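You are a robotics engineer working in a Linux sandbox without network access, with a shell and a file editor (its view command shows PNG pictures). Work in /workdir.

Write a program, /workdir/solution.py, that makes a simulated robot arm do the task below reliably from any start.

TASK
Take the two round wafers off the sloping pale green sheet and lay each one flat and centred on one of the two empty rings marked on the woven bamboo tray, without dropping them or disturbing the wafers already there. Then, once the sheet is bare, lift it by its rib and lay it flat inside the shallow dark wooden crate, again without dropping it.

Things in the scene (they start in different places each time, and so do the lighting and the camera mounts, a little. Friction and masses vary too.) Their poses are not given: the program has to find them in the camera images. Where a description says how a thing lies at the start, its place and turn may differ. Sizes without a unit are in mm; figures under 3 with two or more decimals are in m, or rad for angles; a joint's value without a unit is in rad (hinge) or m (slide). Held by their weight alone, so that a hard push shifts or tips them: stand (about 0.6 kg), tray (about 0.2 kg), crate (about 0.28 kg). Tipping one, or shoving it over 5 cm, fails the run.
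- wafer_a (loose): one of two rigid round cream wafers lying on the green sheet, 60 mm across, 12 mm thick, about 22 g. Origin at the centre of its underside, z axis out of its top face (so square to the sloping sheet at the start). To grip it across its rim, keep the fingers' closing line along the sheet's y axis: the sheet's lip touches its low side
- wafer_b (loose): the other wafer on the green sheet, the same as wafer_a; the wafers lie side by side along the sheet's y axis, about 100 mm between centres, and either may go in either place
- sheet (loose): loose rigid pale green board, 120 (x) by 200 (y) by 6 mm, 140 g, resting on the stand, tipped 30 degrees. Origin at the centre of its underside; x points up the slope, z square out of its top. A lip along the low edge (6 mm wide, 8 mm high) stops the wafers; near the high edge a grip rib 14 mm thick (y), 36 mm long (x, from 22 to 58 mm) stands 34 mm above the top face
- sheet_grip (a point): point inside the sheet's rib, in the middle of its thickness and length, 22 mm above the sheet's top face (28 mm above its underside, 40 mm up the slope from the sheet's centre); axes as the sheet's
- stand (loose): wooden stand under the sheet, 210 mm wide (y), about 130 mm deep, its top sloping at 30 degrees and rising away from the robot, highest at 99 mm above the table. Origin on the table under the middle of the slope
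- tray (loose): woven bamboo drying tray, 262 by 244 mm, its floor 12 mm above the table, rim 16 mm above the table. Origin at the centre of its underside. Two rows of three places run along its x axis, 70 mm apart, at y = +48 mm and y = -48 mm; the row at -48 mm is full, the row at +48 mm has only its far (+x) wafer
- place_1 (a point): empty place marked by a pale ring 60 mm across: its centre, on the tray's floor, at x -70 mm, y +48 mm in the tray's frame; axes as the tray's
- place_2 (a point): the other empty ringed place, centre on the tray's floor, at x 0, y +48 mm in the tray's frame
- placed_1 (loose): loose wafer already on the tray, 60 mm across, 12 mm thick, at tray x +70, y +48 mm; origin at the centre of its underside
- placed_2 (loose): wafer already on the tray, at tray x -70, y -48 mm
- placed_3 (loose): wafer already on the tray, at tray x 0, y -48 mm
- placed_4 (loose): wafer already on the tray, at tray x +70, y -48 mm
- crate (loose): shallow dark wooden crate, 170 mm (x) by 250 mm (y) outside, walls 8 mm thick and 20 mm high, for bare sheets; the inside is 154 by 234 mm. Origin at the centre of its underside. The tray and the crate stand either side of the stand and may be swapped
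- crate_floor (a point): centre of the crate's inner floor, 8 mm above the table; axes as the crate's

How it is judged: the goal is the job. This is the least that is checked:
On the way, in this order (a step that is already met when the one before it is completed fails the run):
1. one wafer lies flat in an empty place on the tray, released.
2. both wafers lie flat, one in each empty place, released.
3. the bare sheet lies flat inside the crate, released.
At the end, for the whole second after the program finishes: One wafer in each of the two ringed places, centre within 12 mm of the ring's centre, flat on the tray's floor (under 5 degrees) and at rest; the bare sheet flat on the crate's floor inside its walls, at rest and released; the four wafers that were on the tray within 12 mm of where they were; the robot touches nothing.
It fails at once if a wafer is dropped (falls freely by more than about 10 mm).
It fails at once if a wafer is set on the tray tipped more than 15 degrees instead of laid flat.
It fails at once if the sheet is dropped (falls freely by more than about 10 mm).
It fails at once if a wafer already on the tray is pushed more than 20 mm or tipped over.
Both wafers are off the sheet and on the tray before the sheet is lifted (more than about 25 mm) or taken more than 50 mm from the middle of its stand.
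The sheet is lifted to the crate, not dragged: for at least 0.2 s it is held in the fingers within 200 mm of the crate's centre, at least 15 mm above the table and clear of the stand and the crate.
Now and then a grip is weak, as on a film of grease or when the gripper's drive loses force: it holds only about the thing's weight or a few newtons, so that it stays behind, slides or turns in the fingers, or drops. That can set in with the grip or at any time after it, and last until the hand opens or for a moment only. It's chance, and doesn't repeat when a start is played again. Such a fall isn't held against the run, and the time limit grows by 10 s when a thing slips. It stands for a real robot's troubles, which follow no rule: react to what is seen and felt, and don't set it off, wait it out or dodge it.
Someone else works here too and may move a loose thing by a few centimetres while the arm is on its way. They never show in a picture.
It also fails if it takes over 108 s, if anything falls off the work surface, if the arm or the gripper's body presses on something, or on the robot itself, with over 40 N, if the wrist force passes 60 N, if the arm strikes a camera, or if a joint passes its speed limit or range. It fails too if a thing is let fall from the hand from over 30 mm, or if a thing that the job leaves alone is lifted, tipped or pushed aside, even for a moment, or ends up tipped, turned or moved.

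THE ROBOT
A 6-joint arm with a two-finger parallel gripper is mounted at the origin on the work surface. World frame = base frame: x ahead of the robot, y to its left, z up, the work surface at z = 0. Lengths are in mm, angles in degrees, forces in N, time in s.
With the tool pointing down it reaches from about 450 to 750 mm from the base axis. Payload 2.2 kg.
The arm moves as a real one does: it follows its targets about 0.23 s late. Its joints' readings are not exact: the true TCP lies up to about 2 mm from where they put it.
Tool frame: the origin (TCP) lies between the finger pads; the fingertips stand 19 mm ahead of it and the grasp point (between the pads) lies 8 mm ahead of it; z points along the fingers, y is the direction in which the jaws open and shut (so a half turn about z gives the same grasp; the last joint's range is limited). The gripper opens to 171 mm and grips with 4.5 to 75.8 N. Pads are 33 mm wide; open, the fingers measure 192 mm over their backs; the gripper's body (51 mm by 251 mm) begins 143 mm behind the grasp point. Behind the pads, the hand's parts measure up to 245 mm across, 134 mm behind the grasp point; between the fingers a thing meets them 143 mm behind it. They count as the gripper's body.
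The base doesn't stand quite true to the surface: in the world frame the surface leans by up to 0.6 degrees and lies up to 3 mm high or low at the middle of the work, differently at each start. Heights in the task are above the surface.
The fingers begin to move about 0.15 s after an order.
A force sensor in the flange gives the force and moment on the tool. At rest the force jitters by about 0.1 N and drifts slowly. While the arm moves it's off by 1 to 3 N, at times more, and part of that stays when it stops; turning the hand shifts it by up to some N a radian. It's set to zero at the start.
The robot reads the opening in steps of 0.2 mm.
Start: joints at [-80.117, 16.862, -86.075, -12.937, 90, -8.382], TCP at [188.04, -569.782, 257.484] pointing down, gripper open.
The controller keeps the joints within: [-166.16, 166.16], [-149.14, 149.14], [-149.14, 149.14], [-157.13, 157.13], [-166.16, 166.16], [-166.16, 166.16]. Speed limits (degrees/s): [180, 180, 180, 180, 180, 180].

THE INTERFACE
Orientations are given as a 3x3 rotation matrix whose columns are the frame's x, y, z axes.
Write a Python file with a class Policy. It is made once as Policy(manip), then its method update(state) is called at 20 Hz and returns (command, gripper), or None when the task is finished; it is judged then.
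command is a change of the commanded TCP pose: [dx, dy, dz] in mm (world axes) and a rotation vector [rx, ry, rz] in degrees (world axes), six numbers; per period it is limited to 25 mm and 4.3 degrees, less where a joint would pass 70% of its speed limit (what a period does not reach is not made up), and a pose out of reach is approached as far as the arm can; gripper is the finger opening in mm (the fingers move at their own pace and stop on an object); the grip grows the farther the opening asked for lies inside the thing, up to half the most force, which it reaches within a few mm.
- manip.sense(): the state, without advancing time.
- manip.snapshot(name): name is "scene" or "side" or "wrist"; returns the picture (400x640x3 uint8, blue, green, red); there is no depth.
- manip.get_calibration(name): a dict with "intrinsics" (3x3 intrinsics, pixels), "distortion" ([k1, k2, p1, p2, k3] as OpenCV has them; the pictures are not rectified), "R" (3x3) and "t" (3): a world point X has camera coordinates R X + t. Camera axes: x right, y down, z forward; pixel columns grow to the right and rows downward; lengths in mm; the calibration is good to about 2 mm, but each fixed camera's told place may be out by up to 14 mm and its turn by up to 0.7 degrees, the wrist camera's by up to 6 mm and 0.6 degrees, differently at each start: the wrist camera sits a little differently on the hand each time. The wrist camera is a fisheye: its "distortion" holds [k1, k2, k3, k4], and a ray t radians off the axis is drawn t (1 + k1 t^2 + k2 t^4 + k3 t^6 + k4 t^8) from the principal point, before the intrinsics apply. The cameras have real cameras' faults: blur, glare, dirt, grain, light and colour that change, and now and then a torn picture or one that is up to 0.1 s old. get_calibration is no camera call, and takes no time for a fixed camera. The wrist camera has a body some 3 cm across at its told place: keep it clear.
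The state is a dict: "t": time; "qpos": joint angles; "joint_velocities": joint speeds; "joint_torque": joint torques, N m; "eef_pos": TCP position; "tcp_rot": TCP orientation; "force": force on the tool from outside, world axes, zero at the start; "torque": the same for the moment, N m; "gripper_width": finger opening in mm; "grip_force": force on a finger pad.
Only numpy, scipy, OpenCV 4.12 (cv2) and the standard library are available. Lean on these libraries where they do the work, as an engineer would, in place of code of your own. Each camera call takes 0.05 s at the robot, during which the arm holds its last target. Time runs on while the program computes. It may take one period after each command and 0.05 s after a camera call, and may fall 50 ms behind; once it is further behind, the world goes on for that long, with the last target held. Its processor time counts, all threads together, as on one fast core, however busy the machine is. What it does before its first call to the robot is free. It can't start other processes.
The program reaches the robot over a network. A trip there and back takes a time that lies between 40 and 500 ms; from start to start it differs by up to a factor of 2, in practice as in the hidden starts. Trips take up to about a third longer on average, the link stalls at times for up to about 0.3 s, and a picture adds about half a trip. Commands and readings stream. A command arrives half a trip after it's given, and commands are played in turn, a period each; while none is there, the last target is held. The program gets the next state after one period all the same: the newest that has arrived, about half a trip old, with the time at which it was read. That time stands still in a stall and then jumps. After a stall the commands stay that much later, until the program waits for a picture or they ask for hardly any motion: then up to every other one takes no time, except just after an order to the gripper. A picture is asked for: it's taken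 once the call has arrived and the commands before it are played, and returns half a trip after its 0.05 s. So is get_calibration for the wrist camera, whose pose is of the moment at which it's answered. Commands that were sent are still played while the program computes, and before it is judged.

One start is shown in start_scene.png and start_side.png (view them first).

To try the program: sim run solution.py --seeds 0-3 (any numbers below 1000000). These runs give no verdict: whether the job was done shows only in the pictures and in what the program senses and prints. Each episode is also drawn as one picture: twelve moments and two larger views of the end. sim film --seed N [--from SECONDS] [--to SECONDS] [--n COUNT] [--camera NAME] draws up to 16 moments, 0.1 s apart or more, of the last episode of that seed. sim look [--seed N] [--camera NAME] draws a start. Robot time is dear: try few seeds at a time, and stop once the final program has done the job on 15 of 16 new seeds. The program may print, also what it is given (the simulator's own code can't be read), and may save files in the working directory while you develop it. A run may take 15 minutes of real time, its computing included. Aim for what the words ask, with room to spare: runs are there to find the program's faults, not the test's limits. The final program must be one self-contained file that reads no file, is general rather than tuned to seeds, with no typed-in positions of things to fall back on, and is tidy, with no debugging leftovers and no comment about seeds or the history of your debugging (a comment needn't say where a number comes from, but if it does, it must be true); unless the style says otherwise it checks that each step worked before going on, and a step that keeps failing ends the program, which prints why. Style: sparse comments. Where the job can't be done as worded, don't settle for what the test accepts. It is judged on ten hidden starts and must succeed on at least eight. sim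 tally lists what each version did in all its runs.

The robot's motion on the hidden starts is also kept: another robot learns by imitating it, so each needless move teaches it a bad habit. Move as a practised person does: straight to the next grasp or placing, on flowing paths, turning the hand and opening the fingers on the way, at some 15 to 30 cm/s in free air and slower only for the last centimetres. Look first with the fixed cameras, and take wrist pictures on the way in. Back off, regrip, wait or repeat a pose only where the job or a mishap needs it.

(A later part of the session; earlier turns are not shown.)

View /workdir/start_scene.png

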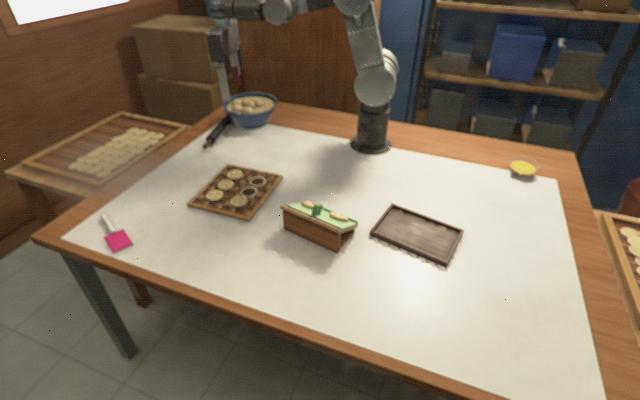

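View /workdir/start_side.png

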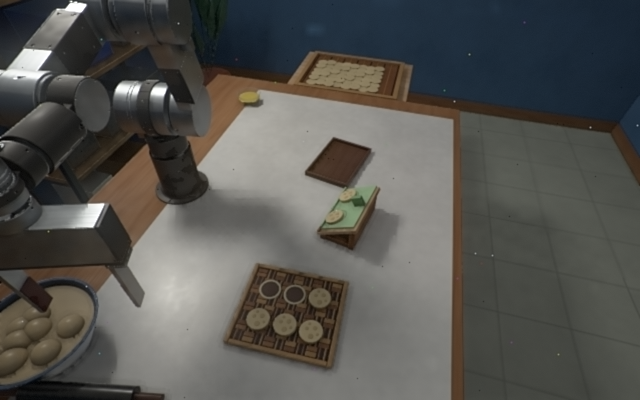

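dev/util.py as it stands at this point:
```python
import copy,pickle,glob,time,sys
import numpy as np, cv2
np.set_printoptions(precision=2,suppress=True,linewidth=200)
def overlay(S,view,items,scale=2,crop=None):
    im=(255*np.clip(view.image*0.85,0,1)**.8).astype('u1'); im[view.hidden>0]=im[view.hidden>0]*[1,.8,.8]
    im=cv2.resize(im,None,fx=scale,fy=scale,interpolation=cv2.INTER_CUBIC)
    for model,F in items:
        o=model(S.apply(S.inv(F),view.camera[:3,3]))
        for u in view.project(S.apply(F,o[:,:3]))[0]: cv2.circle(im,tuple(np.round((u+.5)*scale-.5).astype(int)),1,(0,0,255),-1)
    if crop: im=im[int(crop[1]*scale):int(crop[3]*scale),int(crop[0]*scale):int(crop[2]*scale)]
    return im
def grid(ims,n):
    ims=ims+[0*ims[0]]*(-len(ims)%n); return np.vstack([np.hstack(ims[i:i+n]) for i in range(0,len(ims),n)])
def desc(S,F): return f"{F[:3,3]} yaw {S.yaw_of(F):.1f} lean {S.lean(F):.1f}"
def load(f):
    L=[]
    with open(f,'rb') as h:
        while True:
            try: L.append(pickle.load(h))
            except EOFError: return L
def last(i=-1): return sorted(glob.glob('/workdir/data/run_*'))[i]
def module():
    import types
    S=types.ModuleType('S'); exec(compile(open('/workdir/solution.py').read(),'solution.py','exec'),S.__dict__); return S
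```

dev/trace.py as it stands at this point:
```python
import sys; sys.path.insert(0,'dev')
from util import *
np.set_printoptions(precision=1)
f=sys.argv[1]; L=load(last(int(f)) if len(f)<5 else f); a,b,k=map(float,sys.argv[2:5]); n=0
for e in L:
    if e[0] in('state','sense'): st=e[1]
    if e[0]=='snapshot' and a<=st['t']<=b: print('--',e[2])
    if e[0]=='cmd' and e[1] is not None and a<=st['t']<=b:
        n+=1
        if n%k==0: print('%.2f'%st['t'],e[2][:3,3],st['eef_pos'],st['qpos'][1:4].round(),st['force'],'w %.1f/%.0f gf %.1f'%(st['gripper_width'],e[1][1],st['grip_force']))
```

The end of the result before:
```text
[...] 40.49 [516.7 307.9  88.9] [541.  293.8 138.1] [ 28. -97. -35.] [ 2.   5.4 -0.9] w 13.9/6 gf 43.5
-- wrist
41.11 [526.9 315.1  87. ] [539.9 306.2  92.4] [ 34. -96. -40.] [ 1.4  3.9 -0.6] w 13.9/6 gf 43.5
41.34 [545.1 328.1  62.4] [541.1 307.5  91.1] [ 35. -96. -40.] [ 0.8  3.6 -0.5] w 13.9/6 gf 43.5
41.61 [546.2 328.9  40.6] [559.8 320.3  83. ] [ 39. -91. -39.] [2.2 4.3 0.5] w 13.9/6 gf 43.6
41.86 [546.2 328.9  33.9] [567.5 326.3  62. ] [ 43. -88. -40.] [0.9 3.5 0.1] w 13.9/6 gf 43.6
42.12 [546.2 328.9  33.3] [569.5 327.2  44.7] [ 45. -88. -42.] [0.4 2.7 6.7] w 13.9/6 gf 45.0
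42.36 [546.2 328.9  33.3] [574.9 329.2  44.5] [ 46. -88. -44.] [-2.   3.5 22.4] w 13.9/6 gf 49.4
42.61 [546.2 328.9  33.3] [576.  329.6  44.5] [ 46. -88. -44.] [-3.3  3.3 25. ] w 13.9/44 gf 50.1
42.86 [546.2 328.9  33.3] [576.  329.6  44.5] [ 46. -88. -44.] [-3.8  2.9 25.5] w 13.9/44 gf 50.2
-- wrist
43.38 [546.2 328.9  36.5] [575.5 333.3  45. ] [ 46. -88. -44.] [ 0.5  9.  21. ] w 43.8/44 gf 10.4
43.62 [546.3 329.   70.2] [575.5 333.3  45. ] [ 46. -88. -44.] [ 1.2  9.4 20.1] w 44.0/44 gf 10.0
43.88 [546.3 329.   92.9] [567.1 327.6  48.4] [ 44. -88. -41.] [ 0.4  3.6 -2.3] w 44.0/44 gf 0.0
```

```bash
cd /workdir; cat > dev/kin.py <<'E'
import sys; sys.path.insert(0,'dev')
from util import *
from scipy.optimize import least_squares
from scipy.spatial.transform import Rotation as Ro
St=[e[1] for e in load(last()) if e[0]=='state']+[l[0] for l in pickle.load(open('data/p1.pkl','rb'))['log']]
q=np.radians([s['qpos'] for s in St]); P=np.array([s['eef_pos'] for s in St]); R=np.array([s['tcp_rot'] for s in St])
r=np.c_[np.cos(q[:,0]),np.sin(q[:,0]),0*q[:,0]]; t=np.c_[-r[:,1],r[:,0],0*q[:,0]]; z=np.array([0,0,1.])
d=lambda a:np.sin(a)[:,None]*r+np.cos(a)[:,None]*z
a2=q[:,1];a3=a2-q[:,2];a4=a3+q[:,3]
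print(np.degrees(a4[::100]))
A=np.stack([z+0*r,d(a2),d(a3),d(a4),t,R[:,:,2],r],-1).reshape(-1,7); x,res,*_=np.linalg.lstsq(A,P.ravel(),rcond=None); print(x,np.abs(A@x-P.ravel()).max())
print(np.abs((d(a4)*R[:,:,2]).sum(1)).max())
E
python3 dev/kin.py
cat > dev/t3.py <<'E'
import sys; sys.path.insert(0,'dev')
from util import *
S=module(); globals().update({k:v for k,v in S.__dict__.items() if not k.startswith('__')})
d=pickle.load(open(sorted(glob.glob('data/p0_*'))[0],'rb')); C=shift(*WORK_CENTRE); rows=[]
for s in range(80):
  for n in ('side','scene'):
    c=d[n+'_cal']; v=View(cv2.imread(f'looks/{n}_{s}.png'),c,inv(join(c['R'],c['t'])),START,171)
    try: g=green_patch(v,C@shift(z=70),WORK_HALF,8).mean(0)
    except Exception as e: print(s,n,'no green'); continue
    sh,s1=find_sheet(v,C@pose((*g,SHEET_HEIGHT),0,30))
    v.hide(sh,box((-70,70),(-105,105),(0,10))+[(-90,-105,-30),(-90,105,-30),(30,105,-100),(30,-105,-100)])
    tr,s2=find_tray(v,C,(200,450),range(-60,61,6),6)
    v.hide(tr,box((-135,135),(-126,126),(0,16)))
    cr,s3=find_crate(v,C,(200,450),range(-90,90,6),6)
    rows.append([s,n=='side']+[x for F,k in((sh,s1),(tr,s2),(cr,s3)) for x in(F[0,3],F[1,3],yaw_of(F),k*100)])
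np.set_printoptions(threshold=99999); rows=np.round(rows).astype(int); print(rows); print(rows[rows[:,1]==1].min(0),rows[rows[:,1]==1].max(0))
E
python3 dev/t3.py
```

```text
[91.34 64.92 89.99 89.97 62.18 90.92 90.92 63.68 89.5  80.72 79.84]
[319.22 314.66 287.18 222.44  87.45 298.57   0.  ] 7.958078640513122e-13
8.881784197001252e-16
[[   0    1  604    3  -12   75  514 -334    7   98  566  315  -14  100]
 [   0    0  582   -6  -12   81  493 -338    6   78  551  312  -14   96]
 [   1    1  563   30   18   84  528 -382   -1   91  481  323    3  100]
 [   1    0  476   11 -161   35  522 -389   -1   81  460  322    3   68]
 [   2    1  580   51   -2   67  461 -308  -12   89  531  379   -8   83]
 [   2    0  490   56  179   37  435 -300  -12   79  502  359   -8   81]
 [   3    1  569   22    8   71  566 -309  -10   95  504  366    1  100]
 [   3    0  501   36  147   12  522 -287   -9   81  446  384    2   80]
 [   4    1  632   30   -7   75  500 -343  -12   90  511  321   -3   70]
 [   4    0  588   20  141   14  495 -372   -8   80  457  305    1   96]
 [   5    1  666    4    0   79  440  282  -11   89  492 -326   -5  100]
 [   5    0  636   27   -3   77  426  319  -14   84  442 -306   -9   99]
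 [   6    1  617  -41   -3   85  611  259   -7   80  469 -295    8   99]
 [   6    0  587  -38    1   76  576  277   -4   92  462 -307   12   80]
 [   7    1  594    3   -1   77  579 -371   11   96  485  396   -4  100]
 [   7    0  490   18  179   34  546 -364   10   76  439  426   -4   80]
 [   8    1  548   62   14   74  532  334   -4   84  529 -378   -7   54]
 [   8    0  480   83 -162   39  524  374   -3   80  557 -322   -4   42]
 [   9    1  593  -32    5   86  544  283   11   91  480 -354  -13   99]
 [   9    0  587  -22    7   69  544  298   12   57  489 -354  -12   79]
 [  10    1  679    6   -9   75  491 -328    8   93  463  312   -6   96]
 [  10    0  642   14   -7   80  465 -338   10   79  407  319   -3   64]
 [  11    1  574  -70  -21   54  527  311  -12   87  538 -328   -1   55]
 [  11    0  542  -69  -20   80  495  325  -11   84  515 -325    1   63]
 [  12    1  600   -1   -6   82  565 -314   -8   84  422  336    5  100]
 [  12    0  598   33  -11   84  536 -285  -13   81  449  376   -1  100]
 [  13    1  692   22   -3   93  567 -327  -13   81  477  350   10  100]
 [  13    0  681   47   -1   60  562 -309  -12   79  460  373   10   74]
 [  14    1  665  -51    3   87  467  364    7   87  478 -304  -11  100]
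 [  14    0  627  -48    2   77  443  376    6   83  433 -313  -13   99]
 [  15    1  596   -8  -10   76  478  354   -4   86  537 -368   11   75]
 [  15    0  588    4  -11   83  487  377   -4   82  532 -376   10  100]
 [  16    1  649    2  -11   77  485 -273   10   91  556  350    5  100]
 [  16    0  612   -1   -7   74  461 -270   12   81  495  344    8   80]
 [  17    1  628   17    0   81  448  289    5   90  478 -291    4   99]
 [  17    0  621   -1    2   77  440  280    5   83  474 -307    6  100]
 [  18    1  629  -14  -16   82  541  310    4   87  473 -349   10   70]
 [  18    0  622  -20  -17   79  547  310    3   73  473 -331    9   50]
 [  19    1  623  -51  -12   57  466  299   -2   79  500 -321   -3   93]
 [  19    0  591  -12   -9   63  419  342    2   82  495 -286   -4   44]
 [  20    1  585  -20   -1   73  545  238   16   79  559 -315   -5   70]
 [  20    0  538  -10    1   76  498  265   16   84  523 -302   -4   81]
 [  21    1  613  -64  -17   84  559  357  -10   90  559 -393    6   99]
 [  21    0  583  -63  -15   70  522  367   -8   72  544 -397    9  100]
 [  22    1  618  -40    1   73  553  324   11   89  542 -350  -12   50]
 [  22    0  544   19 -179   33  542  392    9   86  528 -264  -14   49]
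 [  23    1  639   28  -10   78  567 -290   -7   94  582  345   -3  100]
 [  23    0  631   43  -12   66  546 -281  -10   79  585  356   -6   67]
 [  24    1  639  -33   -5   81  481 -278  -12   97  466  399   -3  100]
 [  24    0  620  -32   -6   77  466 -274  -13   78  454  398   -3   83]
 [  25    1  630  -89   -4   78  513 -356   10   86  446  273   14  100]
 [  25    0  633  -84   -7   82  497 -349    6   78  468  288   10   97]
 [  26    1  604  -56    0   83  449  357   -7   84  491 -321   -1   70]
 [  26    0  540  -15 -179   40  460  397   -8   84  494 -265   -3   65]
 [  27    1  641  -86   -3   65  512 -366   -7   88  516  337   -8  100]
 [  27    0  637  -60   -4   64  503 -322   -9   63  520  373  -10   85]
 [  28    1  672  -27   -9   66  532 -312   12   82  521  358    9  100]
 [  28    0  668  -25   -7   75  539 -317   14   78  509  369   11   80]
 [  29    1  602  -40   -3   84  512 -340   -3   83  510  251    4   93]
 [  29    0  603   -3   -2   63  504 -302   -4   79  517  298    3   70]
 [  30    1  552   -1   12   93  527  327  -10   86  450 -296    5  100]
 [  30    0  501   26 -168   40  549  371  -10   89  471 -264    5   59]
 [  31    1  661  -76   -5   72  534 -390  -10   63  480  361   13   70]
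 [  31    0  644  -56   -1   82  542 -378   -6   66  417  382   18   80]
 [  32    1  642   14    0   78  517  330    3   86  581 -391    0   80]
 [  32    0  573   50 -125   14  425  370    8   63  551 -369    4   74]
 [  33    1  625   19   -1   74  507 -303    1   87  488  383  -13  100]
 [  33    0  596   37    2   57  483 -284    2   66  449  401  -12   97]
 [  34    1  659  -23   -2   67  543  309    9   86  567 -311    3  100]
 [  34    0  607  -41    0   73  481  299   12   73  529 -329    6   91]
 [  35    1  551  -43   11   82  436  315   11   85  476 -295  -10   99]
 [  35    0  471  -57 -167   40  418  321   13   89  480 -293   -8   92]
 [  36    1  600  -73   -9   64  469 -348   11   71  535  252   -2   53]
 [  36    0  599  -49   -7   74  478 -329   13   68  525  290   -2   71]
 [  37    1  595   43    6   92  500 -310  -14   94  507  353    4   98]
 [  37    0  571   50   10   57  493 -307  -12   82  466  359    6   69]
 [  38    1  681  -22    2   87  535  274   -1   85  509 -277  -12   90]
 [  38    0  662   -2    4   81  501  295    3   62  504 -269  -10   99]
 [  39    1  586   13    3   75  561  323   -7   74  574 -364    6   61]
 [  39    0  520   39 -173   40  550  364   -5   87  591 -339    6   44]
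 [  40    1  586    5   -8   80  479  300   -5   89  485 -375  -11  100]
 [  40    0  557   28 -135   24  462  335   -5   87  456 -363  -12   82]
 [  41    1  612  -12    5   71  546  342    5   88  492 -290   12   97]
 [  41    0  567  -13 -164   21  569  362    3   85  486 -285   11  100]
 [  42    1  644  -38    9   91  516 -361   10   80  474  292   14   76]
 [  42    0  554  -17 -173   38  474 -345    7   78  464  341   11   88]
 [  43    1  631  -70    2   78  528 -398   -7   80  479  288   12   90]
 [  43    0  617  -29    5   65  523 -372   -5   82  460  334   14   86]
 [  44    1  562   61   14   60  590 -270   -5   82  529  432   -2   85]
 [  44    0  488   30 -166   42  574 -268   -6   81  526  398   -3   65]
 [  45    1  579  -33    9   84  524  391    3   85  437 -252   11   77]
 [  45    0  575  -28    7   71  532  391    2   84  445 -244   11   56]
 [  46    1  661  -39   -3   74  567 -318    6   76  561  257   -1   70]
 [  46    0  623  -16   -4   76  529 -305    5   80  523  293   -3   80]
 [  47    1  669   79    2   86  445 -317   11   90  470  279    9  100]
 [  47    0  672   61    2   82  447 -334   11   74  473  262    9   99]
 [  48    1  644    8    2   92  608  279   -1   89  494 -355  -13   50]
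 [  48    0  605   31    2   64  562  302    0   88  479 -311  -15   51]
 [  49    1  614   15    2   82  500 -299   13   80  537  294    2  100]
 [  49    0  515   42 -179   39  456 -272   12   78  509  329    2   96]
 [  50    1  686   52    9   88  505 -288    2   83  486  318   -2  100]
 [  50    0  676   79    6   72  488 -258   -1   87  495  352   -6   74]
 [  51    1  609  -22   -5   85  550  347    5   87  562 -359    7   80]
 [  51    0  527    1  157   34  477  380   10   55  545 -350   11   96]
 [  52    1  596  -45   -8   82  498 -338  -14   87  504  344    0  100]
 [  52    0  563    2   -9   63  465 -288  -15   70  481  386   -2   75]
 [  53    1  596   24   13   89  505  339    7   85  537 -359   -4  100]
 [  53    0  543    4 -156   36  505  335    6   80  535 -360   -5   72]
 [  54    1  568   -7    3   82  504  322  -12   88  560 -337    5  100]
 [  54    0  521  -26  142   15  459  301   -8   69  578 -354   11   46]
 [  55    1  567   43    4   70  527  380   16   90  431 -383    6   50]
 [  55    0  598   72    1   68  588  405   12   84  459 -337    2   49]
 [  56    1  640  -40    6   58  481 -316   -2   91  502  288    4   54]
 [  56    0  573  -16 -173   37  467 -289   -3   79  483  354    5   75]
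 [  57    1  638  -31  -10   80  459  314    6   89  509 -393   -1   99]
 [  57    0  621   -6  -11   58  460  348    5   72  509 -369   -2   49]
 [  58    1  641   -8  -11   77  558  365  -12   87  559 -274   -8  100]
 [  58    0  605   -3   -7   75  511  381  -10   80  547 -253   -4   98]
 [  59    1  621   -8   -9   78  458  267   12   85  491 -272    5   91]
 [  59    0  582  -26   -7   78  414  248   15   79  463 -297    8   85]
 [  60    1  604   30   18   92  558 -330   16   84  585  351  -11   77]
 [  60    0  620   33   17   58  570 -331   15   86  597  349  -12  100]
 [  61    1  643    0   10   86  488  326   14   82  544 -286    4   89]
 [  61    0  553   30 -167   42  449  372   14   80  523 -224    5   84]
 [  62    1  575   71    1   74  448  342   13   77  566 -335  -11  100]
 [  62    0  535   79   -1   77  418  360   13   61  522 -315  -13   80]
 [  63    1  639   34    0   76  479 -257   -5   98  411  278    1   99]
 [  63    0  641   22   -2   81  477 -254   -7   78  427  271   -2   70]
 [  64    1  698   -1   -2   85  502  383    1   88  428 -277   -1   97]
 [  64    0  660   10    2   82  450  385    3   88  405 -291    3   80]
 [  65    1  584    2   -2   78  500  304  -13   66  449 -310  -13   92]
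 [  65    0  516   15   61    8  478  310  -14   79  411 -301  -14   80]
 [  66    1  662  -34   -8   83  576  393   -4   87  466 -290   -1  100]
 [  66    0  623  -39   -6   71  541  393   -2   89  456 -296    0   55]
 [  67    1  561  -37   -9   74  458 -351   -4   90  533  374  -13  100]
 [  67    0  556  -16   -8   65  445 -333   -5   79  534  393  -14   70]
 [  68    1  688  -16    1   83  547 -335    1   82  511  331    8  100]
 [  68    0  657  -13    2   75  513 -336    1   83  474  320    8   88]
 [  69    1  580    3    2   79  438 -277   -1   90  490  359    7  100]
 [  69    0  532  -28 -177   41  459 -279    0   73  497  339    7   77]
 [  70    1  619  -55    6   93  554 -351  -17   84  508  325   -7   99]
 [  70    0  512  -52 -170   39  541 -355  -14   85  453  339   -3   80]
 [  71    1  584   43    3   82  458  331  -10   77  539 -321   -5   80]
 [  71    0  569   85    5   67  438  385  -10   80  532 -279   -5   50]
 [  72    1  659 -111  -15   72  438 -355  -14   98  514  296   -5  100]
 [  72    0  631  -88  -15   79  407 -330  -14   78  492  333   -6  100]
 [  73    1  628   11   19   87  424  259   -6   84  480 -290   -9  100]
 [  73    0  618   56   15   59  434  331  -11   74  451 -241  -13   91]
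 [  74    1  695   21    8   89  492  278    7   86  516 -338   13   58]
 [  74    0  672   47   10   81  463  305    7   81  502 -313   14   50]
 [  75    1  544  -28    2   63  481 -357   11   86  536  317    7  100]
 [  75    0  466  -20 -171   38  507 -352   15   81  497  346   14   80]
 [  76    1  591   51    1   74  533  382   13   86  494 -278  -13   99]
 [  76    0  584   46 -126   16  513  373   15   86  507 -279  -10   84]
 [  77    1  678  -36   -3   77  522 -377  -10   89  413  313    5  100]
 [  77    0  668  -18   -3   73  515 -360  -10   82  411  326    4   71]
 [  78    1  598   23   12   97  476 -373   -3   93  479  372   -4   89]
 [  78    0  548   27 -167   40  486 -352   -4   76  496  399   -7   67]
 [  79    1  666    6   -8   78  539 -270   -6   88  482  349    1  100]
 [  79    0  649   32   -4   71  546 -247   -2   62  452  368    4   67]]
[   0    1  544 -111  -21   54  424 -398  -17   63  411 -393  -14   50] [ 79   1 698  79  19  97 611 393  16  98 585 432  14 100]
```

```bash
cd /workdir; cat >> dev/util.py <<'E'
def pictures(S,L):
    out=[]; cal={}
    for i,e in enumerate(L):
        if e[0] in('sense','state'): st=e[1]
        if e[0]=='cal':
            cal[e[2]]=e[1]
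            if e[2]=='wrist': told=S.inv(S.join(st['tcp_rot'],st['eef_pos']))@S.inv(S.join(e[1]['R'],e[1]['t']))
        if e[0]=='snapshot': out.append((e[2],e[1],L[i+1][1]))
    def mk(k,M=told):
        n,im,st=k; T=S.join(st['tcp_rot'],st['eef_pos']); c=cal[n]
        return S.View(im,c,T@M if n=='wrist' else S.inv(S.join(c['R'],c['t'])),T,st['gripper_width'])
    return out,told,mk
E
cat > dev/t4.py <<'E'
import sys; sys.path.insert(0,'dev')
from util import *
S=module(); globals().update({k:v for k,v in S.__dict__.items() if not k.startswith('__')})
L=load(last()); P,told,mk=pictures(S,L); W=[k for k in P if k[0]=='wrist']
for k in W:
    M,s=fit_mount([mk(k)],told); print(k[2]['t'],M[:3,3]-told[:3,3],turn(told,M),round(s,2),apply(M@inv(told),(0,0,60))-[0,0,60],'qd',abs(k[2]['joint_velocities']).max().round(1))
M,s=fit_mount([mk(W[0])],told)
for i in (0,1,4,5,8):
    v=mk(W[i],M); F,s=find_sheet(v,pose((570,38,61),18,30)); print(desc(S,F),s,'tips in sheet',apply(inv(F)@v.tool,[(x,y,19) for x in(-16,16) for y in (-35,35)])[:,2],lean(F,v.tool@DOWN))
cv2.imwrite('dev/a.png',grid([overlay(S,mk(k,M),[],2.2,(170,140,450,330)) for k in W],3))
E
python3 dev/t4.py
```

View /workdir/dev/a.png

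```text
4.2083 [0.65 2.93 1.59] [-0.24  0.17  0.11] 0.89 [1.51 3.95 1.89] qd 6.1
7.325 [0.67 3.04 1.81] [-0.2   0.08  0.15] 0.72 [1.11 3.82 1.98] qd 0.1
9.7917 [0.69 2.94 1.77] [-0.23  0.12  0.14] 0.81 [1.33 3.86 2.  ] qd 1.3
17.8 [0.74 2.2  1.43] [-0.29  0.22  0.04] 0.65 [1.81 3.57 1.81] qd 0.1
20.4583 [0.64 3.12 1.61] [-0.19  0.17  0.14] 0.82 [1.48 3.82 1.89] qd 4.7
22.4333 [0.69 2.89 1.77] [-0.23  0.09  0.11] 0.71 [1.17 3.82 1.95] qd 0.1
25.15 [0.77 2.75 1.78] [-0.24  0.06  0.11] 0.74 [1.1  3.76 1.93] qd 2.2
33.8333 [0.75 2.4  1.47] [-0.29  0.17  0.05] 0.66 [1.6  3.75 1.78] qd 0.0
36.7 [0.49 6.   2.23] [-0.68 -0.11  0.71] 0.62 [0.12 8.29 2.21] qd 0.7
40.9167 [0.81 2.98 1.86] [-0.18  0.01  0.14] 0.82 [0.87 3.68 1.9 ] qd 3.4
43.2833 [0.79 1.9  1.26] [-0.22  0.21 -0.02] 0.64 [1.8  3.02 1.61] qd 0.1
[569.67  41.96  59.54] yaw 16.1 lean 29.9 1.0 tips in sheet [81.62 79.83 81.63 79.84] 1.4655899080738204
[572.53  37.28  61.8 ] yaw 16.9 lean 29.8 1.0 tips in sheet [9.02 9.11 9.25 9.34] 0.42015446384730337
[569.27  36.34  60.91] yaw 15.9 lean 30.0 1.0 tips in sheet [67.77 67.3  67.49 67.01] 0.6455447625027294
[578.7   37.84  62.07] yaw 15.6 lean 29.9 1.0 tips in sheet [9.06 9.1  9.09 9.13] 0.05959492872074193
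[572.25  38.6   60.76] yaw 16.7 lean 30.2 0.9759036144578314 tips in sheet [66.76 67.01 66.25 66.5 ] 0.9426897467882008
```

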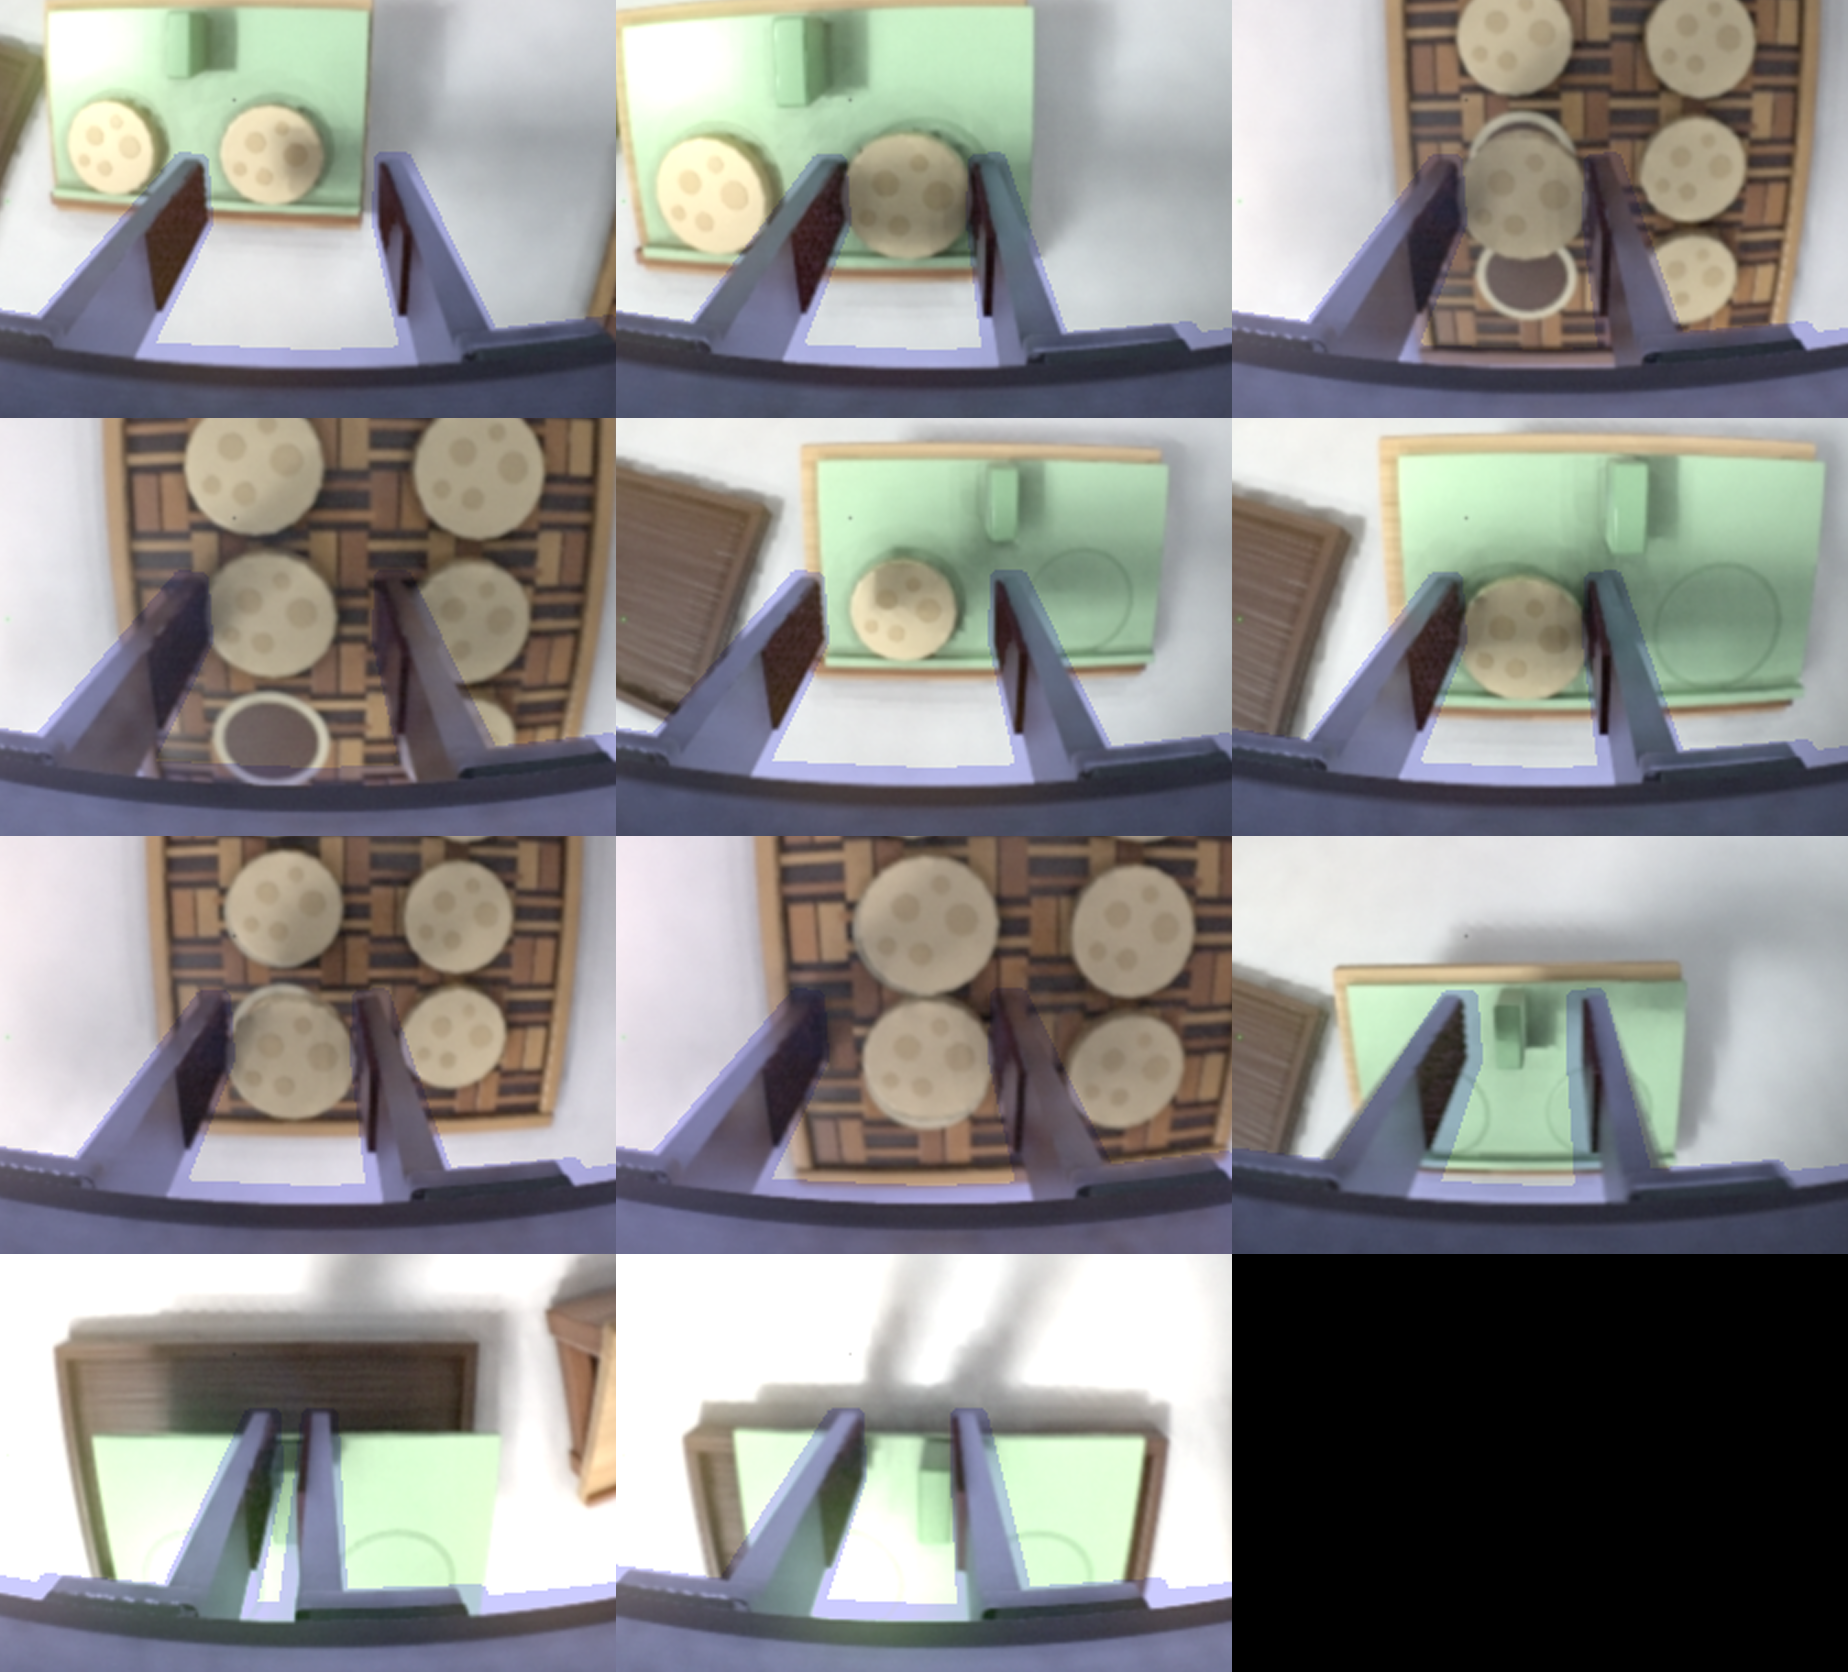

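```bash
cd /workdir; cat >> dev/t4.py <<'E'
print()
for i in (2,3,6,7):
    v=mk(W[i],M)
    if i in (2,6): v.hide(v.tool@inv(WAFER_GRASP),np.vstack([circle(0,0,z,31,ANY)[:,:3] for z in (0,12)]))
    F,s=find_tray(v,pose((518,-370,0),-1)); print(desc(S,F),round(s,2),'tips in tray',apply(inv(F)@v.tool,[(x,y,19) for x in(-16,16) for y in (-40,40)])[:,2])
    for nm,m in (('discs',lambda e:tray_model(e)[-128:]),('outline',lambda e:tray_model(e)[:-128])):
        G,s=fit([(v,m)],F,(30,30,30,.1,.1,10)); print('    ',nm,G[:3,3],round(s,2))
ims=[]
for i in (1,2,3,5,6,7):
    v=mk(W[i],M); w0=v.tool@shift(z=22)@DOWN
    w,s=fit([(v,wafer_model)],w0,(5,5,5,.5,10,.1),axes=v.tool[:3,:3]); print('wafer in tool',(inv(v.tool)@w)[:3,3],turn(DOWN,inv(v.tool)@w),round(s,2))
    ims.append(overlay(S,v,[(wafer_model,w)],6,(255,180,355,280)))
cv2.imwrite('dev/a.png',grid(ims,3))
E
python3 dev/t4.py | tail -19; python3 dev/trace.py -1 5.1 5.8 1;  python3 dev/trace.py -1 37.6 38.1 1
```

View /workdir/dev/a.png

```text

[ 518.72 -375.64    0.03] yaw -2.8 lean 0.5 0.83 tips in tray [63.6  63.26 63.61 63.26]
     discs [ 517.35 -374.92   -2.61] 0.8
     outline [ 518.77 -375.79   -0.07] 1.0
[ 517.5  -365.45   -0.04] yaw -2.8 lean 0.5 0.75 tips in tray [12.55 13.06 12.59 13.1 ]
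     discs [ 515.83 -364.9    -3.06] 0.62
     outline [ 517.47 -365.5     0.03] 1.0
[ 516.97 -365.81    0.26] yaw -2.8 lean 0.6 0.74 tips in tray [63.02 62.87 62.71 62.56]
     discs [ 516.23 -363.4    -1.02] 0.61
     outline [ 516.97 -365.84    0.27] 1.0
[ 516.55 -372.5     0.33] yaw -1.3 lean 0.6 0.62 tips in tray [13.19 13.13 12.64 12.58]
     discs [ 515.36 -370.72   -1.68] 0.42
     outline [ 516.51 -372.52    0.39] 0.94
wafer in tool [-2.25 -0.18 26.14] [ 0.03 -0.11 -0.  ] 0.68
wafer in tool [ 1.66  0.49 18.44] [ 0.   -9.45  0.  ] 0.73
wafer in tool [-0.85 -9.75 22.86] [-0.04  3.3   0.  ] 0.68
wafer in tool [-1.57 -5.01 23.48] [-0.02 10.55  0.  ] 0.48
wafer in tool [-0.29 -2.23 21.49] [-0.01 -2.88  0.  ] 0.35
wafer in tool [-1.31  4.64 25.24] [ 0.01 -2.8  -0.  ] 0.38
5.11 [548.9 -13.5  72.5] [539.8 -18.4  92.9] [  44. -142. -120.] [-0.6  4.9  1.8] w 80.1/80 gf 0.0
5.16 [549.2 -13.4  71.9] [541.9 -17.4  88.5] [  45. -141. -120.] [-1.   4.   1.8] w 80.1/80 gf 0.0
5.21 [549.3 -13.4  71.7] [543.7 -16.6  84.8] [  46. -140. -121.] [-0.1  4.9  1.2] w 80.1/80 gf 0.0
5.26 [549.3 -13.4  71.6] [545.3 -15.9  81.8] [  47. -140. -121.] [-0.8  5.2  0.4] w 80.1/80 gf 0.0
5.30 [549.3 -13.4  71.6] [546.4 -15.5  79.7] [  48. -140. -122.] [-1.1  4.1  1.5] w 80.1/80 gf 0.0
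5.35 [549.3 -13.4  71.6] [547.5 -15.1  78. ] [  48. -139. -122.] [-0.9  3.7  1.5] w 80.1/80 gf 0.0
5.38 [549.3 -13.4  71.6] [548.1 -15.   77.1] [  48. -139. -122.] [-1.   4.2  1.4] w 80.1/80 gf 0.0
5.45 [549.3 -13.4  71.6] [549.3 -14.7  75.6] [  49. -139. -122.] [-1.   3.8  1.7] w 80.1/80 gf 0.0
5.48 [549.3 -13.4  71.6] [549.9 -14.7  75.5] [  49. -139. -122.] [-3.7  4.6  5.4] w 79.9/80 gf 2.6
5.53 [549.3 -13.4  71.6] [550.8 -14.7  75.4] [  49. -138. -123.] [-4.2  4.1  8.4] w 79.9/80 gf 4.0
5.61 [549.3 -13.4  71.6] [551.7 -14.5  75.4] [  49. -138. -123.] [-5.   3.8  9.7] w 80.1/80 gf 4.5
5.66 [549.3 -13.4  71.6] [552.  -14.5  75.4] [  49. -138. -123.] [-5.7  3.6 10.5] w 80.1/80 gf 4.9
5.71 [549.3 -13.4  71.6] [552.2 -14.4  75.4] [  49. -138. -123.] [-5.7  3.4 10.6] w 80.1/80 gf 5.1
5.75 [549.3 -13.4  71.6] [552.4 -14.4  75.4] [  50. -138. -123.] [-5.6  3.7 11.2] w 80.1/80 gf 5.2
5.80 [549.3 -13.4  71.6] [552.5 -14.4  75.4] [  50. -138. -123.] [-5.6  3.3 11.4] w 80.1/80 gf 5.3
37.64 [590.   43.9 108.5] [606.1  40.4 120.9] [  39. -129. -104.] [0.1 4.8 1. ] w 44.0/44 gf 0.0
37.70 [590.   43.9 108.5] [607.8  40.9 117.9] [  40. -128. -104.] [-0.9  4.7  1.3] w 44.0/6 gf 0.0
37.74 [590.   43.9 108.5] [608.8  41.2 116.5] [  40. -128. -104.] [-0.7  4.5  1. ] w 44.0/6 gf 0.0
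37.80 [590.   43.9 108.5] [610.2  41.6 115.3] [  41. -128. -105.] [-5.7  4.4  6.4] w 44.0/6 gf 4.2
37.85 [590.   43.9 108.5] [611.5  41.8 115.2] [  41. -127. -105.] [-4.2  4.4  6.2] w 44.0/6 gf 2.9
37.89 [590.   43.9 108.5] [612.5  41.9 115.1] [  41. -127. -105.] [-4.5  4.8  9. ] w 44.0/6 gf 3.9
37.95 [590.   43.9 108.5] [613.5  42.1 115.1] [  41. -127. -105.] [-5.2  4.4 10.5] w 44.0/6 gf 4.8
38.00 [590.   43.9 108.5] [614.1  42.2 115. ] [  41. -127. -105.] [-5.1  3.6 11.2] w 43.8/6 gf 5.3
38.04 [590.   43.9 108.5] [614.4  42.4 115. ] [  41. -127. -105.] [-5.7  4.4 11.4] w 41.3/6 gf 5.5
38.09 [590.   43.9 108.5] [614.6  42.6 114.8] [  42. -127. -105.] [-5.4  4.4 11.4] w 36.3/6 gf 5.5
```

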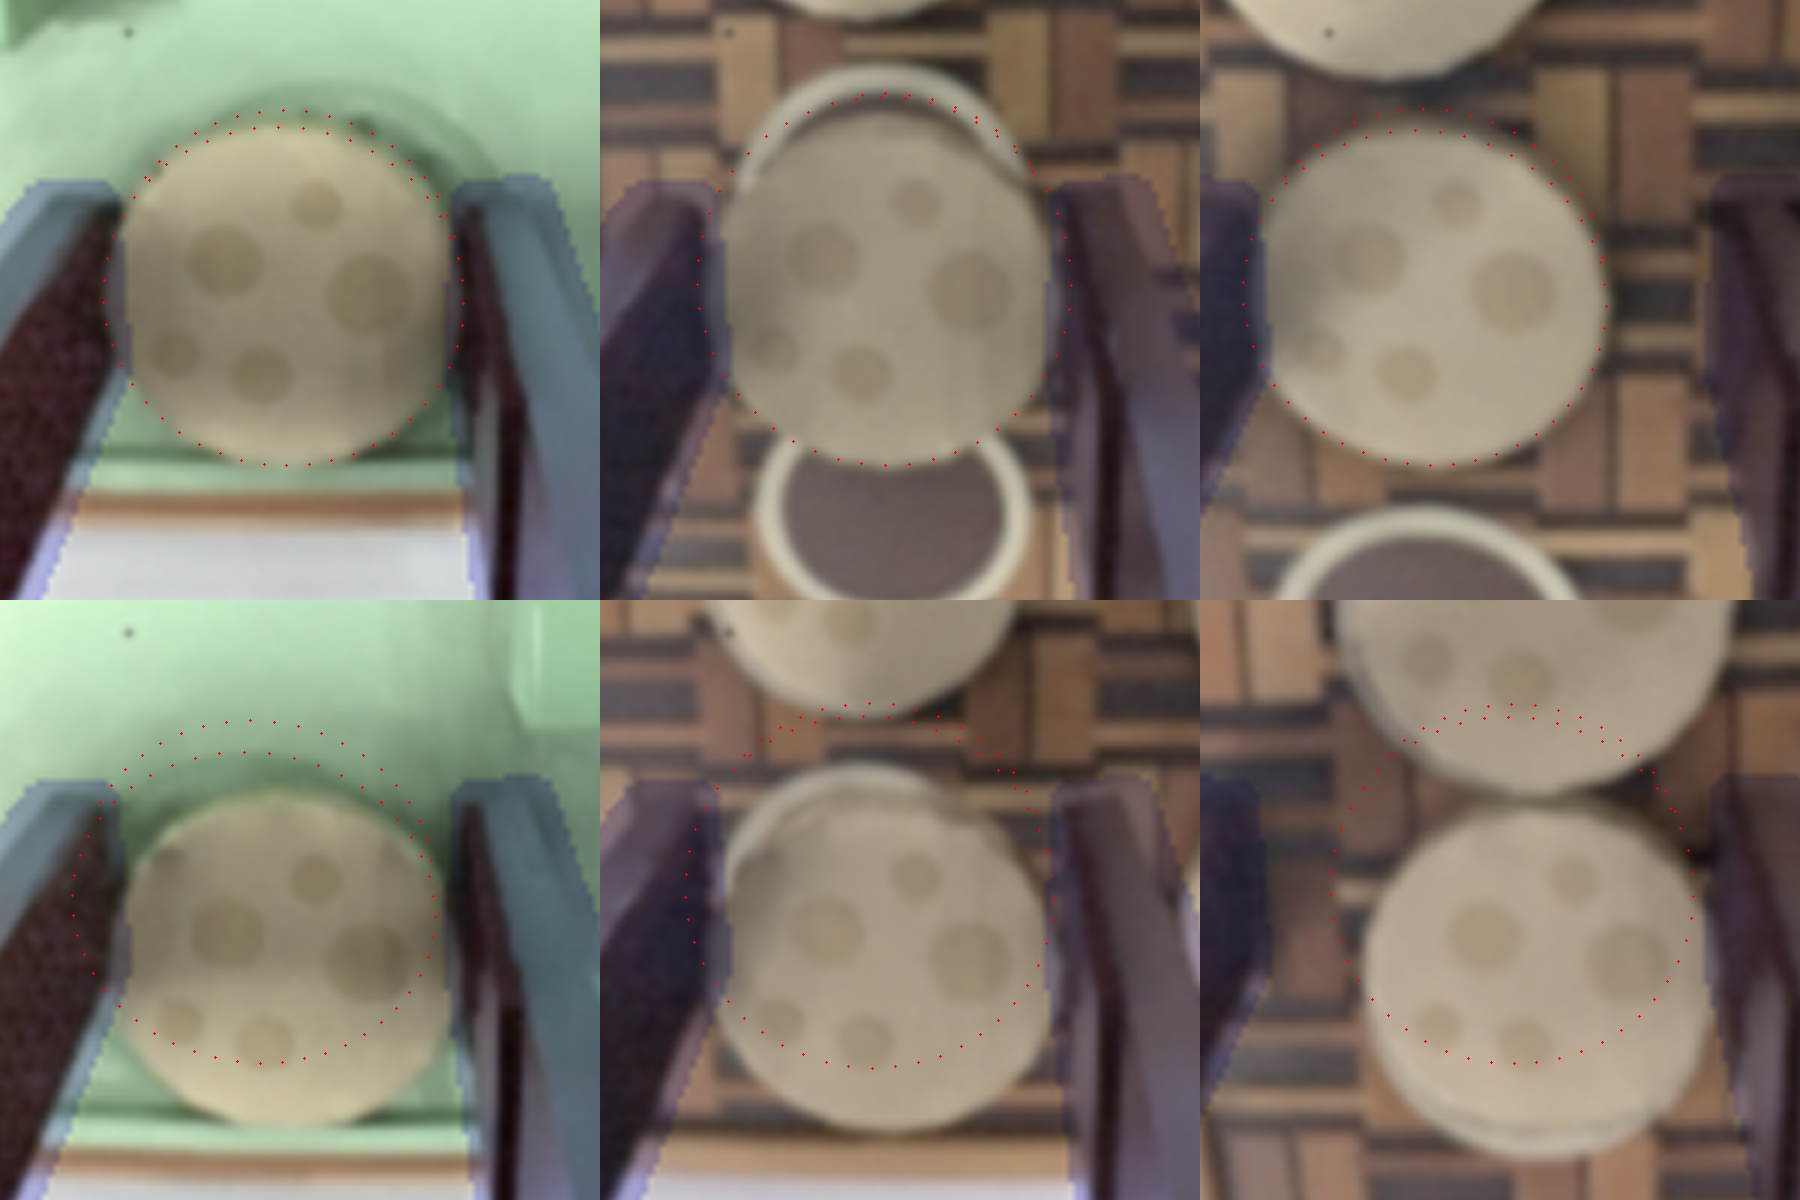

